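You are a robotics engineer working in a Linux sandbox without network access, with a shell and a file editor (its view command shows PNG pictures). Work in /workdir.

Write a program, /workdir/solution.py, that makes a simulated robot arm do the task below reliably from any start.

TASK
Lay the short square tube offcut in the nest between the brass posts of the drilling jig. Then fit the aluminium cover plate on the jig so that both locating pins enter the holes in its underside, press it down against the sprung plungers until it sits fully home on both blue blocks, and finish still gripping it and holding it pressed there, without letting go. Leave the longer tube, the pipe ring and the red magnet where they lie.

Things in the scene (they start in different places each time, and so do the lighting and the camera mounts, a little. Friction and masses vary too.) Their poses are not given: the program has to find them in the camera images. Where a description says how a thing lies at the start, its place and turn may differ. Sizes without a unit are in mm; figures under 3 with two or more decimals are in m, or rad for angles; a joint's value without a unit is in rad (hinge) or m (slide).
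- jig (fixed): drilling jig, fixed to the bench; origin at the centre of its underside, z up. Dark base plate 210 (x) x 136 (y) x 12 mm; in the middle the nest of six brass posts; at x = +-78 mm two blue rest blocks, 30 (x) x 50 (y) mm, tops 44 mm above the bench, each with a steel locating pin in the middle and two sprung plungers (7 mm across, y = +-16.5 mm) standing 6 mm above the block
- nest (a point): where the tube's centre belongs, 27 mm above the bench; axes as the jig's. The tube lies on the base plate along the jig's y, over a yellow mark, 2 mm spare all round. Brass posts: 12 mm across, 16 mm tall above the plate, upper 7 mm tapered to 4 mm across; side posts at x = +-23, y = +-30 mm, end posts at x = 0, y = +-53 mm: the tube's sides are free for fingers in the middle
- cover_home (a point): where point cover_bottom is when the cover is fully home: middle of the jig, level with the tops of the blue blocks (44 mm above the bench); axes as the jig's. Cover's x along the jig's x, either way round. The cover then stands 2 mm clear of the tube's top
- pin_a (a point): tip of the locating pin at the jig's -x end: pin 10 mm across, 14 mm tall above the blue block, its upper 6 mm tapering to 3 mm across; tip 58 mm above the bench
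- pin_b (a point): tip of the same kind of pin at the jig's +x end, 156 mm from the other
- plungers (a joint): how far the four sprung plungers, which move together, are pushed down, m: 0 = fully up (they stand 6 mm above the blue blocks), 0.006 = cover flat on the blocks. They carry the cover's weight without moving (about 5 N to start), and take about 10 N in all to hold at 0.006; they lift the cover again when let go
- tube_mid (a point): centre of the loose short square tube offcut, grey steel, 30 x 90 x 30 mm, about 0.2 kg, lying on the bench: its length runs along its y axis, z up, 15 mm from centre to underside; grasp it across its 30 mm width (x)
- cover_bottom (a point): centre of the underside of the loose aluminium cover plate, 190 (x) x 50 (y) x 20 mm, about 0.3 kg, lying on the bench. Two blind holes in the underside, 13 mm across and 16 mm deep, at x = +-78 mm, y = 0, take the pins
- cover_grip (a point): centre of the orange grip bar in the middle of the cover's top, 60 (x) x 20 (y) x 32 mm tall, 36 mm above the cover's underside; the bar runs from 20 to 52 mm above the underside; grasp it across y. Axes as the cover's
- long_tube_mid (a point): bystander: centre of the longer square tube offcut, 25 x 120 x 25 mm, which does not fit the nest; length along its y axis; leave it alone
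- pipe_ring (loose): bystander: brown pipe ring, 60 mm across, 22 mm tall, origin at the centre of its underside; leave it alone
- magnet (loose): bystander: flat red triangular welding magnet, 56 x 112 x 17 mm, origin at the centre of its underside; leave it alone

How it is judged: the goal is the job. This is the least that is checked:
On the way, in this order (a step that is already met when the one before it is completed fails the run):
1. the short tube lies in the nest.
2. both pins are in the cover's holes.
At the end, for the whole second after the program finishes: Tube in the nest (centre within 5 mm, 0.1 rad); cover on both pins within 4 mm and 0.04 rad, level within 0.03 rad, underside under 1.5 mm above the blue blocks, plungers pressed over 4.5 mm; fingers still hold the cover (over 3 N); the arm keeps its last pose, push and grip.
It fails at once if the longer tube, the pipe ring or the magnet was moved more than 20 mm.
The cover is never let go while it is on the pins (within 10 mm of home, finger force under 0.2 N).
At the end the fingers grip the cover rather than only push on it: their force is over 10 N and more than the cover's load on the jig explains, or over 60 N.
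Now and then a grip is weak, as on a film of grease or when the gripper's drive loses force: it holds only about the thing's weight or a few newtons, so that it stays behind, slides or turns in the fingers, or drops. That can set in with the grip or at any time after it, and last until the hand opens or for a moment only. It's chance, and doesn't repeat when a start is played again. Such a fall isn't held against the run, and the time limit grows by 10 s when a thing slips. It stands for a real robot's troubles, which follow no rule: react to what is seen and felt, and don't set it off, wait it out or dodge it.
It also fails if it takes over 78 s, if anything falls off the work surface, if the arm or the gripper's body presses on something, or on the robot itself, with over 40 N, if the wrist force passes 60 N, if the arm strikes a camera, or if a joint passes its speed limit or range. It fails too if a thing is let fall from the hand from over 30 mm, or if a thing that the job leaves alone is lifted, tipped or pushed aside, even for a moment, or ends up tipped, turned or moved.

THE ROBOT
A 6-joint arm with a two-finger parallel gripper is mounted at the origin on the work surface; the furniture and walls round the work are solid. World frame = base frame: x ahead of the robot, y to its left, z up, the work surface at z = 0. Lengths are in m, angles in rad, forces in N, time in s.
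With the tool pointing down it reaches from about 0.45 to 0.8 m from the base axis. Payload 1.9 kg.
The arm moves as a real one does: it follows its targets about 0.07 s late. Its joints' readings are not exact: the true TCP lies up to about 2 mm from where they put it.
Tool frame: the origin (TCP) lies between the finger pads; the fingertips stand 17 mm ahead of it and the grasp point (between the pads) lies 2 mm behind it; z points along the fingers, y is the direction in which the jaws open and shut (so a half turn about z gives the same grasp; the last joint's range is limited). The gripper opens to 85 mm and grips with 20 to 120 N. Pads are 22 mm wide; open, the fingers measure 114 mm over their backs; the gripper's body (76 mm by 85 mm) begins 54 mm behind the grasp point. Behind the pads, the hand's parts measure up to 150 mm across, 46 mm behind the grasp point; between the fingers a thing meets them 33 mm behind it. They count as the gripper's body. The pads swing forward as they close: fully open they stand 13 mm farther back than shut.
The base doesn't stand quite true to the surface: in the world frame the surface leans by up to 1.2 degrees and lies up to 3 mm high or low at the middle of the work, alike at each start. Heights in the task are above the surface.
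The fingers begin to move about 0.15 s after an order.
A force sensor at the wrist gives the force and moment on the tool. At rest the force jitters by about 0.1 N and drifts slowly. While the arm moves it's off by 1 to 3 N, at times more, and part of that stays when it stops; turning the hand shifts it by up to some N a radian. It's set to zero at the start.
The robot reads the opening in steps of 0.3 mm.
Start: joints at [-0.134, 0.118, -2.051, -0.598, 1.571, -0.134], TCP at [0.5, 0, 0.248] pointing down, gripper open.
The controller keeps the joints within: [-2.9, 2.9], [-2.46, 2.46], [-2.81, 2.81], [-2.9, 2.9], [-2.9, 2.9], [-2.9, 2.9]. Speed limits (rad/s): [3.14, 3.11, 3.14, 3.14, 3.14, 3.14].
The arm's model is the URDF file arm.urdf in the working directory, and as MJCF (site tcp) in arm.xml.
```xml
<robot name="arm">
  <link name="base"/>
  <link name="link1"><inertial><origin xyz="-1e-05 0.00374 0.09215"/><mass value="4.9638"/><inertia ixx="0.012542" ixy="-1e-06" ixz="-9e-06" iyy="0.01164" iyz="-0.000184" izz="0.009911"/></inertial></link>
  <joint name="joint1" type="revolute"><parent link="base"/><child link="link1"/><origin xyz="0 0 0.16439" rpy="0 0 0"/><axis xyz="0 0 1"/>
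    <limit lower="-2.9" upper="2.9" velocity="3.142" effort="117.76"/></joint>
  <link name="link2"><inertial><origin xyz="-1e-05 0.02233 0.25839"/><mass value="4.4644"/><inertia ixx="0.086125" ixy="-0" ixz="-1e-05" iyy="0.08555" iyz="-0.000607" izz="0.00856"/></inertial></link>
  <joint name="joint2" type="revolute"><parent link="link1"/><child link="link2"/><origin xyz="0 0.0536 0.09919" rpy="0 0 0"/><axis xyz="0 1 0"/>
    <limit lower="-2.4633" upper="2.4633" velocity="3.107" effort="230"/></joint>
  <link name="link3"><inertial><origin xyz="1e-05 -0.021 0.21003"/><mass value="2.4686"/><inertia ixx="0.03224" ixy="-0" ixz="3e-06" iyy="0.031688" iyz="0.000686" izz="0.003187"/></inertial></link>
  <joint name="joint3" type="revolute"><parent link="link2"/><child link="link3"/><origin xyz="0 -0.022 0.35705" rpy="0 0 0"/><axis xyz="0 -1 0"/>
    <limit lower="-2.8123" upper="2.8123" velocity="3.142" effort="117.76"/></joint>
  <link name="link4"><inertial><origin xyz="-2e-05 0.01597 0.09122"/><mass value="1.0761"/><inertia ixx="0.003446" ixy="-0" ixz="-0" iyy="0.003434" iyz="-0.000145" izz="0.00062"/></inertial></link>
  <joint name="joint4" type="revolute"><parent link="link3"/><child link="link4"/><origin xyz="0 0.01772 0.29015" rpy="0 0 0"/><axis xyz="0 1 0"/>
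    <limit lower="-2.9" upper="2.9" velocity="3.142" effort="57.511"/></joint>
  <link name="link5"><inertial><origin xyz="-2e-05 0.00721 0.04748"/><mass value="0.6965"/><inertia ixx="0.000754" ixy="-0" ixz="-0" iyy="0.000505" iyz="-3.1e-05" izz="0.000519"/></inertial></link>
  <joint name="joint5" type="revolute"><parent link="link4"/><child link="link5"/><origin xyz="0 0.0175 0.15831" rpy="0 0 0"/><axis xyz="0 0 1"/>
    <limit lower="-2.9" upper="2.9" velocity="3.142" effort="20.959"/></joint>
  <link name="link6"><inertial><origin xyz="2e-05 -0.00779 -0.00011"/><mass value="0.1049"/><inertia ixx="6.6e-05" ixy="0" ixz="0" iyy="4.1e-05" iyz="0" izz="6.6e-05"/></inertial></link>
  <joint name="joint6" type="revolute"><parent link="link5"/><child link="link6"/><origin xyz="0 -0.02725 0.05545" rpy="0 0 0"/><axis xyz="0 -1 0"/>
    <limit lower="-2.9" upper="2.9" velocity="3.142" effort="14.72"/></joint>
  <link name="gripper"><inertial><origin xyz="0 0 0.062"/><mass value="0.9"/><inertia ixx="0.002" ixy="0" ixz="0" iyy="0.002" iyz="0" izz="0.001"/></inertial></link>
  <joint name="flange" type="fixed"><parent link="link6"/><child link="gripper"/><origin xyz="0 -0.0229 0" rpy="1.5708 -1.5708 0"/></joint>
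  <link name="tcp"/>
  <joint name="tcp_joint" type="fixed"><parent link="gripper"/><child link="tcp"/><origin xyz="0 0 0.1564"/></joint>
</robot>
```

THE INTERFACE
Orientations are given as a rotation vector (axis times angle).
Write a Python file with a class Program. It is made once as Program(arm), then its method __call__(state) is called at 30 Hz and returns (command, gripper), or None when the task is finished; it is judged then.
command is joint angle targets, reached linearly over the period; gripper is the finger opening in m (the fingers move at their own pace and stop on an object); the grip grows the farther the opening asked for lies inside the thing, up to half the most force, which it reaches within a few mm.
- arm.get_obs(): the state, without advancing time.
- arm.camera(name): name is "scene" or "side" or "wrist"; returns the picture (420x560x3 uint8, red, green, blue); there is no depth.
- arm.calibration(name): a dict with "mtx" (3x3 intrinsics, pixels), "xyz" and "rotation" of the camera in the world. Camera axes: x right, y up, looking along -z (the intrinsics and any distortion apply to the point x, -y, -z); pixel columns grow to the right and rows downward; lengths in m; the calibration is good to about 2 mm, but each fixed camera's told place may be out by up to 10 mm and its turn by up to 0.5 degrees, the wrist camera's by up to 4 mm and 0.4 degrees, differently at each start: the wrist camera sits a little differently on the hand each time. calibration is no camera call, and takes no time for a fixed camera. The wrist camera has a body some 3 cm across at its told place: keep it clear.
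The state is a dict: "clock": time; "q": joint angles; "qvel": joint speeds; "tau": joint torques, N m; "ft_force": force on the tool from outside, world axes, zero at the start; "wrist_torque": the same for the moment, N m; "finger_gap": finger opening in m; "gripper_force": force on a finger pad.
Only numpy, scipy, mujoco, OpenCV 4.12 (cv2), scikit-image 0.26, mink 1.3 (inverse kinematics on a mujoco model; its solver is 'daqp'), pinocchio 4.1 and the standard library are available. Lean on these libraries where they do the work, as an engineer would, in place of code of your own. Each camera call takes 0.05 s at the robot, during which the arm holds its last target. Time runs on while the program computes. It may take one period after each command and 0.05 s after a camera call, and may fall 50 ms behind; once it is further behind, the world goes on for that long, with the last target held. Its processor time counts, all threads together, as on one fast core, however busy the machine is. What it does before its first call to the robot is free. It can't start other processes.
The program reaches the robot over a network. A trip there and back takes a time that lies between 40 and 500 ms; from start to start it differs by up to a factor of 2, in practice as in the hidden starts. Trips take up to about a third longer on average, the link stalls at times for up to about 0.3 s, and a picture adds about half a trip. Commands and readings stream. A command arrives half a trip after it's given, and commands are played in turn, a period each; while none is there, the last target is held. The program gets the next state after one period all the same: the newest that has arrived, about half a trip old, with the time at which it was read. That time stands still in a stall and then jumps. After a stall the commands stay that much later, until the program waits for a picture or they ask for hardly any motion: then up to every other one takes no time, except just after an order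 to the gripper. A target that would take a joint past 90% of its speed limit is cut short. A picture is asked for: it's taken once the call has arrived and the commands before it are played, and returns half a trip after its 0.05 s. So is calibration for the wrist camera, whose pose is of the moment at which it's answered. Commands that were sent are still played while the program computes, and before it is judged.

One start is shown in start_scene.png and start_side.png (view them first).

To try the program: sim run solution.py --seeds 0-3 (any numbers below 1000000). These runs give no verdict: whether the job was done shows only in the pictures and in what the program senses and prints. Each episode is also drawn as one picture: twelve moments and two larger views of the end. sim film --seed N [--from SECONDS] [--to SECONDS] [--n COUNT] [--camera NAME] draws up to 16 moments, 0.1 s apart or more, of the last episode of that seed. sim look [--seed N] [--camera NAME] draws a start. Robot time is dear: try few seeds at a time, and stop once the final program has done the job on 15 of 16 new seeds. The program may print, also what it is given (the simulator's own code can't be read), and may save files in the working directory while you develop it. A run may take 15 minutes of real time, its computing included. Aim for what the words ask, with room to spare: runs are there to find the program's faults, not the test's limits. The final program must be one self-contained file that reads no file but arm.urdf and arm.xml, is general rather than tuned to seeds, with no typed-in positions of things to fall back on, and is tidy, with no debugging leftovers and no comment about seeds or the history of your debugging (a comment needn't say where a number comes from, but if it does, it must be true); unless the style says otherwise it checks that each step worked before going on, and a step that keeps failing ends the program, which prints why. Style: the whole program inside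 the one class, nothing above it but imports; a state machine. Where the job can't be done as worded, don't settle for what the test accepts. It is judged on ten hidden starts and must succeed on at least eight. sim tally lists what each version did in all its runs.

View /workdir/start_scene.png

View /workdir/start_side.png

```bash
cd /workdir; ls -la; cat arm.xml; sim --help; sim run --help; sim look --help; sim film --help; nproc
```

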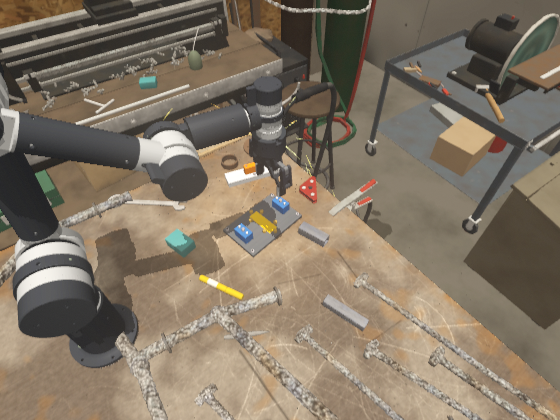

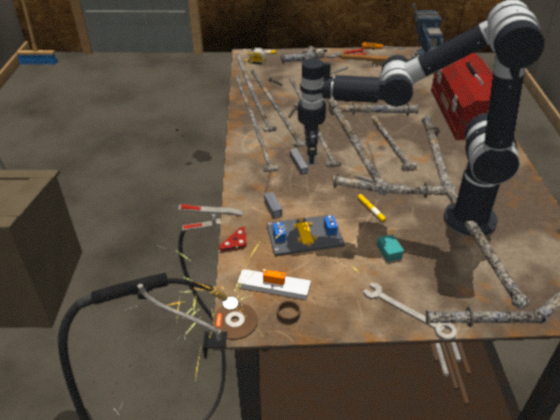

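```text
total 744
drwxr-xr-x  3 agent agent   4096 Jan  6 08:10 .
drwxr-xr-x 23 root  root    4096 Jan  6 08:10 ..
-rw-r--r--  1 agent agent   3038 Jan  1  1970 arm.urdf
-rw-r--r--  1 agent agent   2075 Jan  1  1970 arm.xml
drwxr-xr-x  2 agent agent   4096 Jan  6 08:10 pics
-rw-r--r--  1 agent agent 361421 Jan  1  1970 start_scene.png
-rw-r--r--  1 agent agent 374584 Jan  1  1970 start_side.png
<mujoco model="arm">
  <compiler angle="radian" eulerseq="XYZ"/>
  <worldbody>
    <body name="link1" pos="0 0 0.16439" euler="0 0 0">
      <joint name="joint1" axis="0 0 1" range="-2.9 2.9" armature="2.7"/>
      <inertial pos="-1e-05 0.00374 0.09215" mass="4.9638" fullinertia="0.012542 0.01164 0.009911 -1e-06 -9e-06 -0.000184"/>
      <body name="link2" pos="0 0.0536 0.09919" euler="0 0 0">
        <joint name="joint2" axis="0 1 0" range="-2.4633 2.4633" armature="7.08"/>
        <inertial pos="-1e-05 0.02233 0.25839" mass="4.4644" fullinertia="0.086125 0.08555 0.00856 -0 -1e-05 -0.000607"/>
        <body name="link3" pos="0 -0.022 0.35705" euler="0 0 0">
          <joint name="joint3" axis="0 -1 0" range="-2.8123 2.8123" armature="2.45"/>
          <inertial pos="1e-05 -0.021 0.21003" mass="2.4686" fullinertia="0.03224 0.031688 0.003187 -0 3e-06 0.000686"/>
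          <body name="link4" pos="0 0.01772 0.29015" euler="0 0 0">
            <joint name="joint4" axis="0 1 0" range="-2.9 2.9" armature="0.511"/>
            <inertial pos="-2e-05 0.01597 0.09122" mass="1.0761" fullinertia="0.003446 0.003434 0.00062 -0 -0 -0.000145"/>
            <body name="link5" pos="0 0.0175 0.15831" euler="0 0 0">
              <joint name="joint5" axis="0 0 1" range="-2.9 2.9" armature="0.273"/>
              <inertial pos="-2e-05 0.00721 0.04748" mass="0.6965" fullinertia="0.000754 0.000505 0.000519 -0 -0 -3.1e-05"/>
              <body name="link6" pos="0 -0.02725 0.05545" euler="0 0 0">
                <joint name="joint6" axis="0 -1 0" range="-2.9 2.9" armature="0.228"/>
                <inertial pos="2e-05 -0.00779 -0.00011" mass="0.1049" fullinertia="6.6e-05 4.1e-05 6.6e-05 0 0 0"/>
                <body name="gripper" pos="0 -0.0229 0" euler="1.5708 -1.5708 0">
                  <inertial pos="0 0 0.062" mass="0.9" diaginertia="0.002 0.002 0.001"/>
                  <site name="tcp" pos="0 0 0.1564"/>
                </body>
              </body>
            </body>
          </body>
        </body>
      </body>
    </body>
  </worldbody>
</mujoco>usage: sim [-h] {run,look,film,tally} ...

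positional arguments:
  {run,look,film,tally}

options:
  -h, --help            show this help message and exit
usage: sim run [-h] [--seeds SEEDS] [--film] program

positional arguments:
  program

options:
  -h, --help     show this help message and exit
  --seeds SEEDS
  --film
usage: sim look [-h] [--seed SEED] [--camera CAMERA]

options:
  -h, --help       show this help message and exit
  --seed SEED
  --camera CAMERA
usage: sim film [-h] [--seed SEED] [--from START] [--to STOP] [--n N]
                [--camera CAMERA]

options:
  -h, --help       show this help message and exit
  --seed SEED
  --from START
  --to STOP
  --n N
  --camera CAMERA
4
```

```bash
cd /workdir; for s in 0 1 2 3 4 5; do sim look --seed $s; done; sim look --seed 0 --camera wrist; ls pics
```

```text
picture: /workdir/pics/look_1.png
picture: /workdir/pics/look_2.png
picture: /workdir/pics/look_3.png
picture: /workdir/pics/look_4.png
picture: /workdir/pics/look_5.png
picture: /workdir/pics/look_6.png
picture: /workdir/pics/look_7.png
look_1.png
look_2.png
look_3.png
look_4.png
look_5.png
look_6.png
look_7.png
```

```bash
cd /workdir; python -c "
import cv2,numpy as np
I=[cv2.imread(f'pics/look_{i}.png') for i in range(1,8)]
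print([i.shape for i in I])
cv2.imwrite('m.png',np.vstack([np.hstack(I[0:3]),np.hstack(I[3:6])]))"
```

View /workdir/m.png

View /workdir/pics/look_7.png

```text
[(420, 560, 3), (420, 560, 3), (420, 560, 3), (420, 560, 3), (420, 560, 3), (420, 560, 3), (420, 560, 3)]
```

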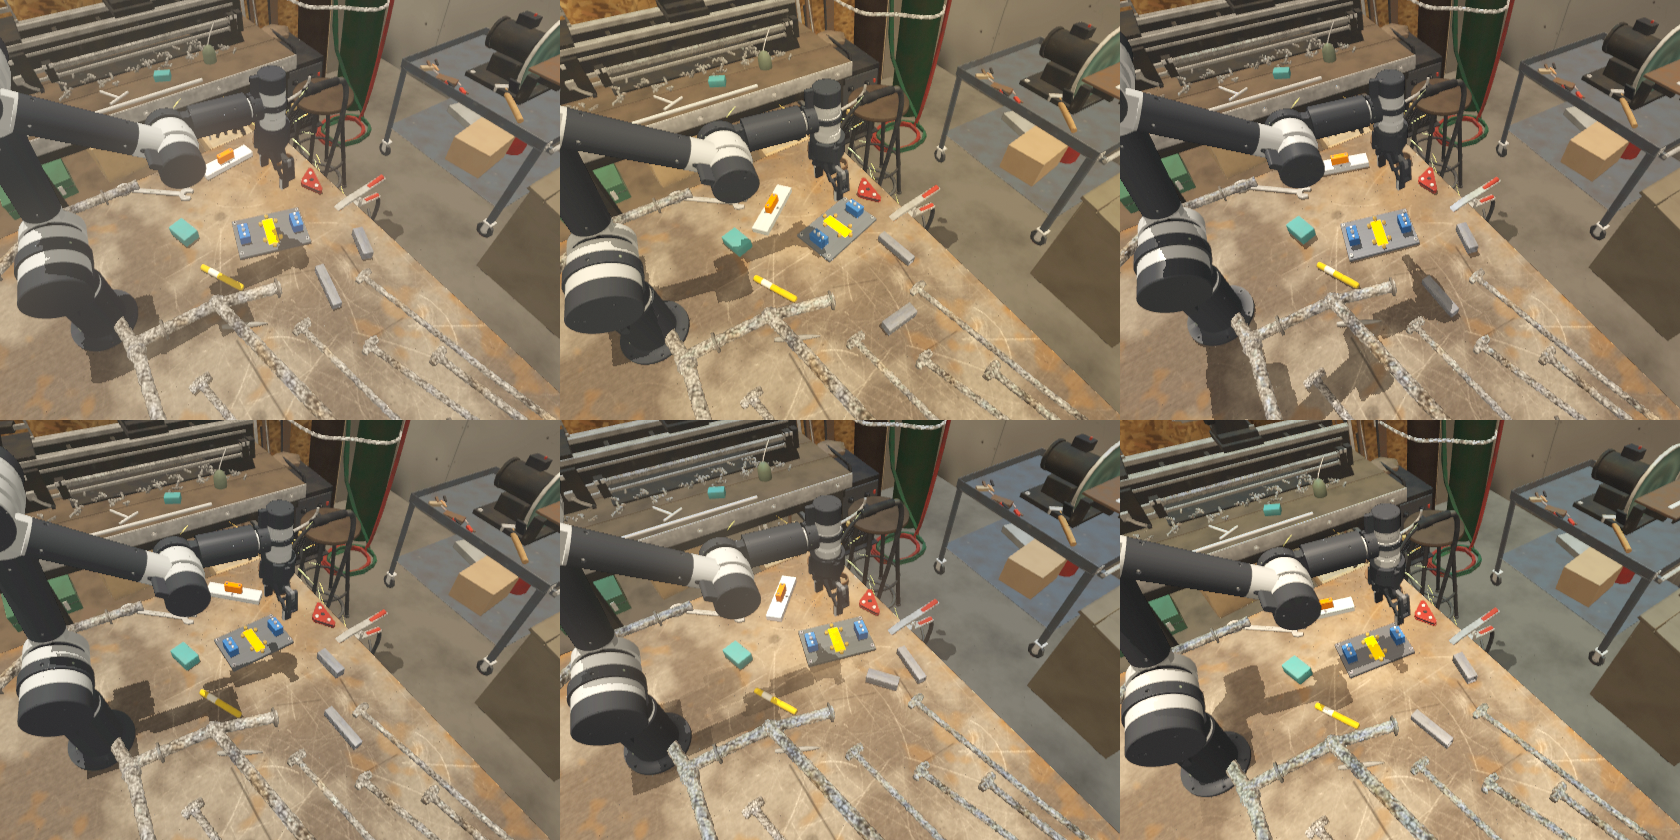

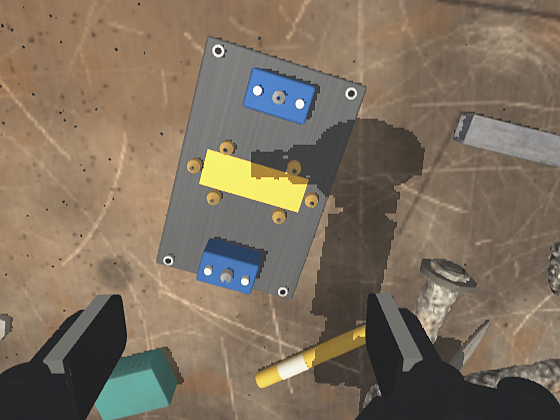

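```bash
cd /workdir; mkdir -p d; cat > probe0.py <<'E'
import numpy as np, mujoco
from scipy.spatial.transform import Rotation as R
class Program:
    def __init__(s,arm):
        s.arm=arm; s.n=0
        s.m=mujoco.MjModel.from_xml_path('arm.xml'); s.d=mujoco.MjData(s.m)
    def __call__(s,st):
        s.n+=1
        if s.n==1:
            print(st)
            for c in ['scene','side','wrist']:
                k=s.arm.calibration(c); print(c,k, s.arm.get_obs()['clock'])
            s.d.qpos[:]=st['q']; mujoco.mj_kinematics(s.m,s.d)
            p=s.d.site_xpos[0]; M=s.d.site_xmat[0].reshape(3,3); print(p,M)
            print(M.T@(np.array(k['xyz'])-p), M.T@R.from_rotvec(k['rotation']).as_matrix())
            s.q=np.array(st['q'])
        print(s.n,st['clock'])
        if s.n==5: s.arm.camera('wrist'); print('after',s.arm.get_obs()['clock'])
        if s.n>10: return None
        return s.q,0.085
E
sim run probe0.py --seeds 0
```

```text
seed 0: ran (2.02 s)
  peaks (forces smoothed over 0.04 s; joint_speed as a share of its limit): {'wrist_N': 0.03, 'joint_speed': 0.0}
  printed:
    {'clock': 0.0, 'q': array([-0.13401341,  0.11820854, -2.05137372, -0.5975604 ,  1.5707976 ,
           -0.13400655]), 'qvel': array([ 1.59782318e-03, -9.12287039e-04, -2.89924134e-03, -1.32366633e-03,
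           -2.66958258e-03, -9.06446379e-05]), 'tau': array([ 2.73991004e-01, -2.54998196e+01,  1.82417341e+01, -4.38853231e+00,
            6.90747242e-03,  4.81447615e-03]), 'ft_force': array([0., 0., 0.]), 'wrist_torque': array([-6.94845687e-05, -9.77670080e-04,  5.91402799e-04]), 'gripper_force': 0.0, 'finger_gap': 0.085492}
    scene {'mtx': array([[367.01830764,   0.        , 281.45170604],
           [  0.        , 367.01830764, 209.86935347],
           [  0.        ,   0.        ,   1.        ]]), 'xyz': array([ 0.17737883, -0.56377688,  0.88854898]), 'rotation': array([ 0.68336694, -0.18434603, -0.54013224])} 0.0
    side {'mtx': array([[548.2971524 ,   0.        , 286.98625537],
           [  0.        , 548.2971524 , 213.92174777],
           [  0.        ,   0.        ,   1.        ]]), 'xyz': array([0.53130568, 1.28838083, 1.07695402]), 'rotation': array([-0.01884322,  1.35214609,  2.82419192])} 0.0
    wrist {'mtx': array([[416.00077203,   0.        , 281.55220587],
           [  0.        , 416.00077203, 208.08292802],
           [  0.        ,   0.        ,   1.        ]]), 'xyz': array([ 0.57994412, -0.0137259 ,  0.37310924]), 'rotation': array([-0.2480026 ,  0.24935596, -1.55537661])} 0.0583
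    [4.99771822e-01 4.54099765e-05 2.47786355e-01] [[ 9.99999263e-01 -1.06396557e-05 -1.21436850e-03]
     [-1.04348213e-05 -9.99999986e-01  1.68681808e-04]
     [-1.21437028e-03 -1.68669012e-04 -9.99999248e-01]]
    [ 0.0800202   0.01374932 -0.12542247] [[ 9.33143913e-04  9.50578634e-01  3.10482512e-01]
     [ 9.99999206e-01 -1.15003514e-03  5.15506212e-04]
     [ 8.47094991e-04  3.10481784e-01 -9.50578952e-01]]
    1 0.0
    2 0.0833
    3 0.1167
    4 0.15
    5 0.1833
    after 0.3917
    6 0.4333
    7 0.4583
    8 0.4917
    9 0.525
    10 0.5667
    11 0.6
seed 0 drawn, picture: /workdir/pics/film_1_0.png
1 run
```

```bash
cd /workdir; for s in 6 7 8 9 10 11 12 13 14 15 16 17; do sim look --seed $s --camera side; done >/dev/null; python -c "
import cv2,numpy as np
I=[cv2.resize(cv2.imread(f'pics/look_{i}.png')[110:370,140:440],None,fx=1.5,fy=1.5,interpolation=cv2.INTER_CUBIC) for i in range(8,20)]
cv2.imwrite('m.png',np.vstack([np.hstack(I[k:k+4]) for k in (0,4,8)]))"
cat > probe1.py <<'E'
import numpy as np, mujoco, mink, pickle, time
from scipy.spatial.transform import Rotation as R
class Program:
    def __init__(s,arm):
        s.arm=arm
        s.m=mujoco.MjModel.from_xml_path('arm.xml'); s.c=mink.Configuration(s.m)
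        s.t=mink.FrameTask('tcp','site',1.,1.); s.g=s.run()
    def ik(s,p,yaw):
        M=R.from_euler('z',yaw).as_matrix()@np.diag([1,-1,-1.])
        s.t.set_target(mink.SE3.from_rotation_and_translation(mink.SO3.from_matrix(M),p))
        for i in range(3): s.c.integrate_inplace(mink.solve_ik(s.c,[s.t],1.,'daqp',1e-8),1.)
        return s.c.q.copy()
    def run(s):
        s.c.update(s.st['q']); cur=np.array([.5,0,.248,0]); out=[]
        def shot(n):
            im=s.arm.camera(n); k=s.arm.calibration(n); o=s.arm.get_obs(); out.append((n,im,k,o))
        for n in ('scene','side','wrist'): shot(n)
        for w in [(.56,-.16,.3,0),(.58,-.12,.17,0),(.56,.05,.15,0),(.56,.05,.15,1.4),(.56,.05,.15,-1.4),(.55,.24,.3,0),(.55,.25,.2,0)]:
            w=np.array(w); T=max(.8,np.linalg.norm((w-cur)[:3])/.2,abs(w-cur)[3]/1.2); N=int(T*30)
            for i in range(1,N+10):
                u=min(1,i/N); u=u**3*(10-15*u+6*u*u); x=cur+(w-cur)*u
                yield s.ik(x[:3],x[3]),.085
            cur=w; shot('wrist'); print(w,s.st['clock'],s.st['ft_force'].round(2),s.st['q'].round(2),(s.st['q']-s.c.q).round(4))
        pickle.dump(out,open('d/p1_%d.pkl'%int(out[0][2]['xyz'][0]*1e6),'wb'))
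    def __call__(s,st):
        s.st=st; return next(s.g,None)
E
sim run probe1.py --seeds 1-2; ls d
```

View /workdir/m.png

```text
seed 1: ran (15.57 s)
  peaks (forces smoothed over 0.04 s; joint_speed as a share of its limit): {'wrist_N': 1.63, 'joint_speed': 0.73}
  printed:
    [ 0.56 -0.16  0.3   0.  ] 2.0917 [0.02 0.06 0.01] [-0.39  0.26 -1.66 -0.36  1.57 -0.39] [-0.0006 -0.0021  0.0019 -0.0008  0.      0.0003]
    [ 0.58 -0.12  0.17  0.  ] 3.675 [ 0.02 -0.04 -0.13] [-0.32  0.49 -1.86 -0.77  1.57 -0.32] [-0.0013  0.0031 -0.0014  0.0022  0.     -0.0014]
    [0.56 0.05 0.15 0.  ] 5.2167 [ 0.09  0.11 -0.04] [-0.03  0.47 -1.99 -0.89  1.57 -0.03] [ 0.0027 -0.003   0.0012  0.      0.     -0.0002]
    [0.56 0.05 0.15 1.4 ] 7.15 [0.3  1.   0.12] [-0.03  0.47 -1.99 -0.89  1.57 -1.43] [-0.     -0.      0.      0.      0.      0.0015]
    [ 0.56  0.05  0.15 -1.4 ] 10.2417 [-0.8   0.11  0.18] [-0.03  0.47 -1.99 -0.89  1.57  1.37] [-0.     -0.      0.      0.      0.     -0.0006]
    [0.55 0.24 0.3  0.  ] 12.1917 [-0.11  0.06  0.01] [ 0.3   0.31 -1.6  -0.34  1.57  0.3 ] [-0.0033  0.002  -0.0036 -0.0024  0.      0.0011]
    [0.55 0.25 0.2  0.  ] 13.7417 [0.17 0.03 0.24] [ 0.32  0.45 -1.77 -0.66  1.57  0.31] [ 0.0001 -0.001   0.0013  0.0013  0.     -0.0013]
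seed 2: ran (15.87 s)
  peaks (forces smoothed over 0.04 s; joint_speed as a share of its limit): {'wrist_N': 1.63, 'joint_speed': 0.71}
  printed:
    [ 0.56 -0.16  0.3   0.  ] 2.125 [-0.02  0.01 -0.19] [-0.39  0.26 -1.66 -0.36  1.57 -0.39] [-0.0006 -0.0021  0.0019 -0.0008  0.      0.0004]
    [ 0.58 -0.12  0.17  0.  ] 3.725 [-0.17 -0.14  0.15] [-0.32  0.49 -1.86 -0.77  1.57 -0.32] [-0.0012  0.0029 -0.0014  0.0023  0.     -0.0015]
    [0.56 0.05 0.15 0.  ] 5.35 [-0.07  0.16 -0.05] [-0.03  0.47 -1.99 -0.89  1.57 -0.03] [ 0.0027 -0.0027  0.0013  0.      0.     -0.0001]
    [0.56 0.05 0.15 1.4 ] 7.3083 [-0.15  0.36  0.23] [-0.03  0.47 -1.99 -0.89  1.57 -1.43] [-0.     -0.      0.      0.     -0.      0.0016]
    [ 0.56  0.05  0.15 -1.4 ] 10.4417 [-0.19 -0.2   0.07] [-0.03  0.47 -1.99 -0.89  1.57  1.37] [-0.     -0.      0.      0.      0.     -0.0013]
    [0.55 0.24 0.3  0.  ] 12.4 [ 0.07 -0.05  0.11] [ 0.3   0.31 -1.6  -0.34  1.57  0.3 ] [-0.0034  0.002  -0.0036 -0.0027  0.      0.0014]
    [0.55 0.25 0.2  0.  ] 14.0 [-0.03 -0.23  0.11] [ 0.32  0.45 -1.77 -0.66  1.57  0.31] [ 0.0001 -0.0018  0.0021  0.0017 -0.     -0.0014]
seed 1 drawn, picture: /workdir/pics/film_3_1.png
seed 2 drawn, picture: /workdir/pics/film_3_2.png
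2 run
p1_171394.pkl
p1_195290.pkl
```

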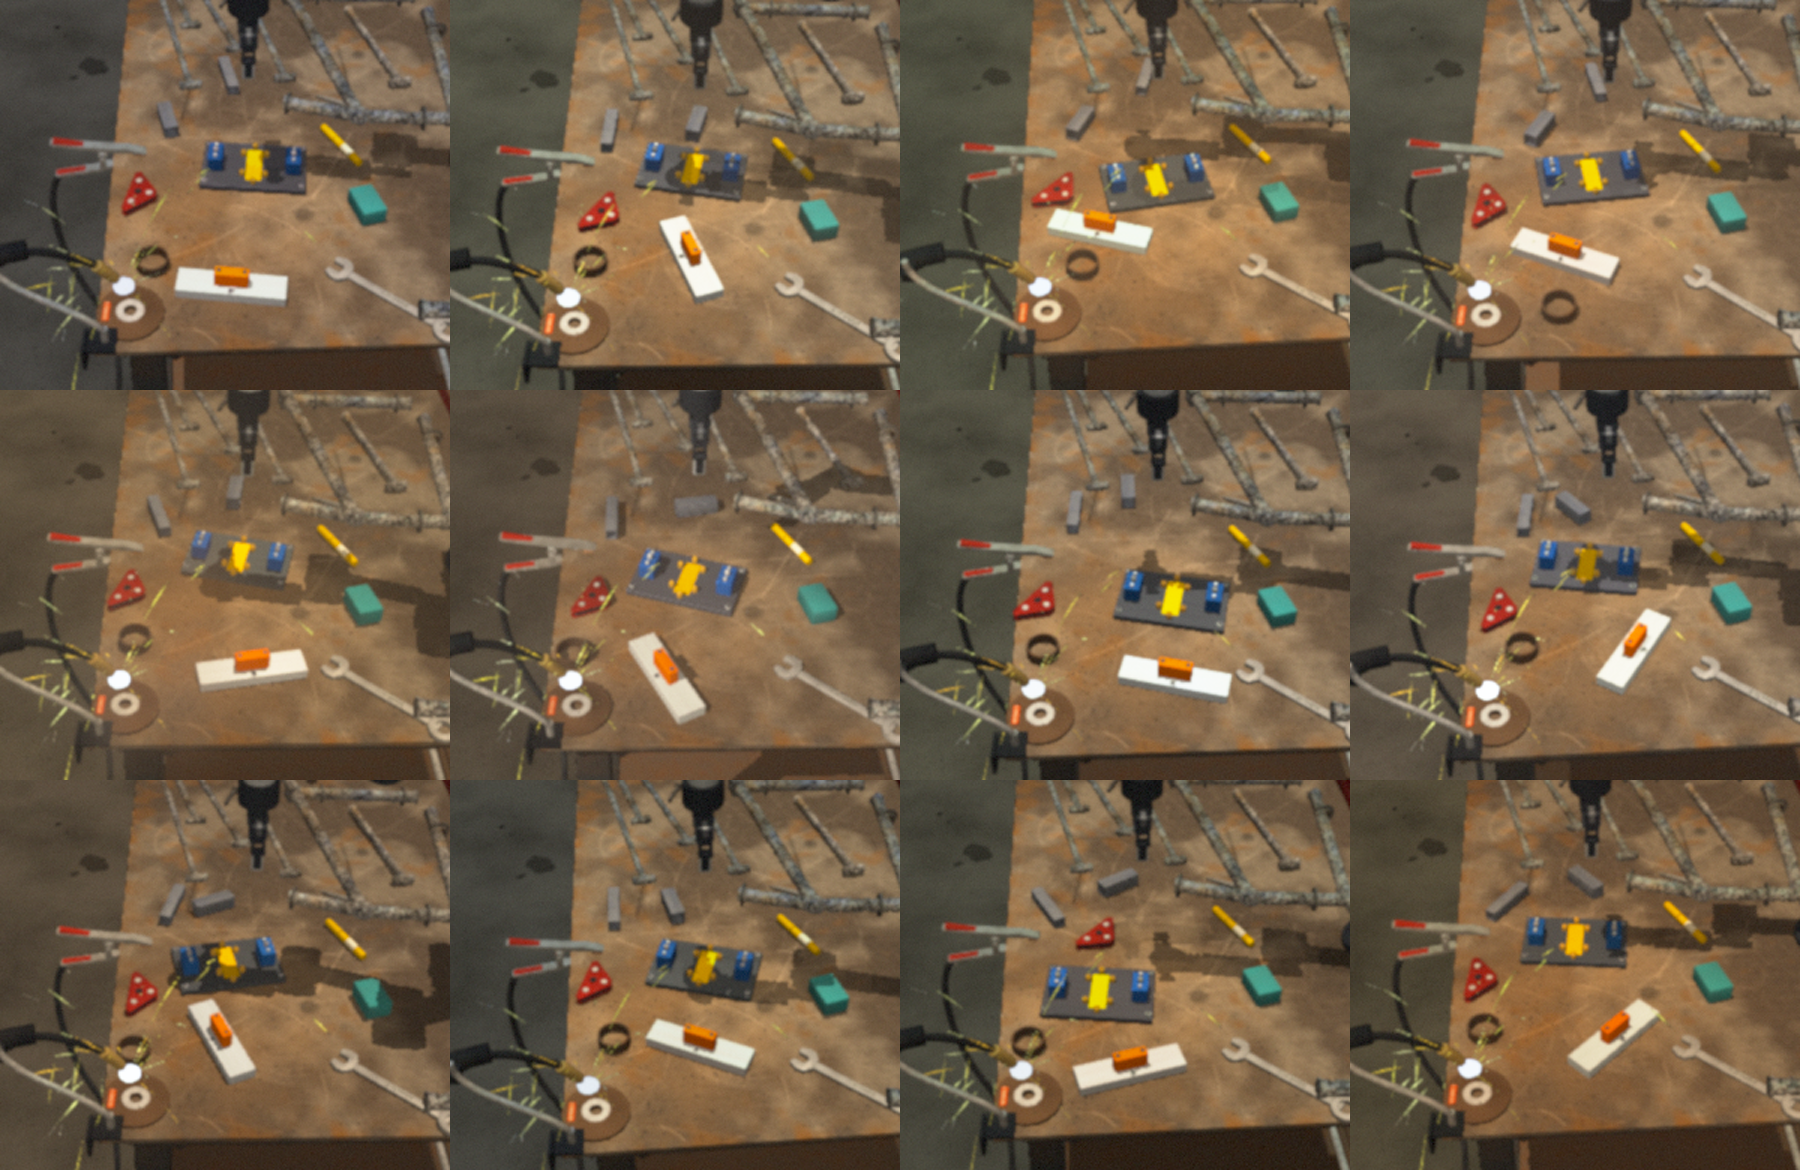

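```bash
cd /workdir; python -c "
import cv2,numpy as np,pickle,glob
for j,f in enumerate(sorted(glob.glob('d/p1*'))):
  D=pickle.load(open(f,'rb')); I=[d[1][...,::-1] for d in D[1:]]
  cv2.imwrite(f'm{j}.png',np.vstack([np.hstack(I[k:k+3]) for k in (0,3,6)]))"
```

View /workdir/m0.png

View /workdir/m1.png

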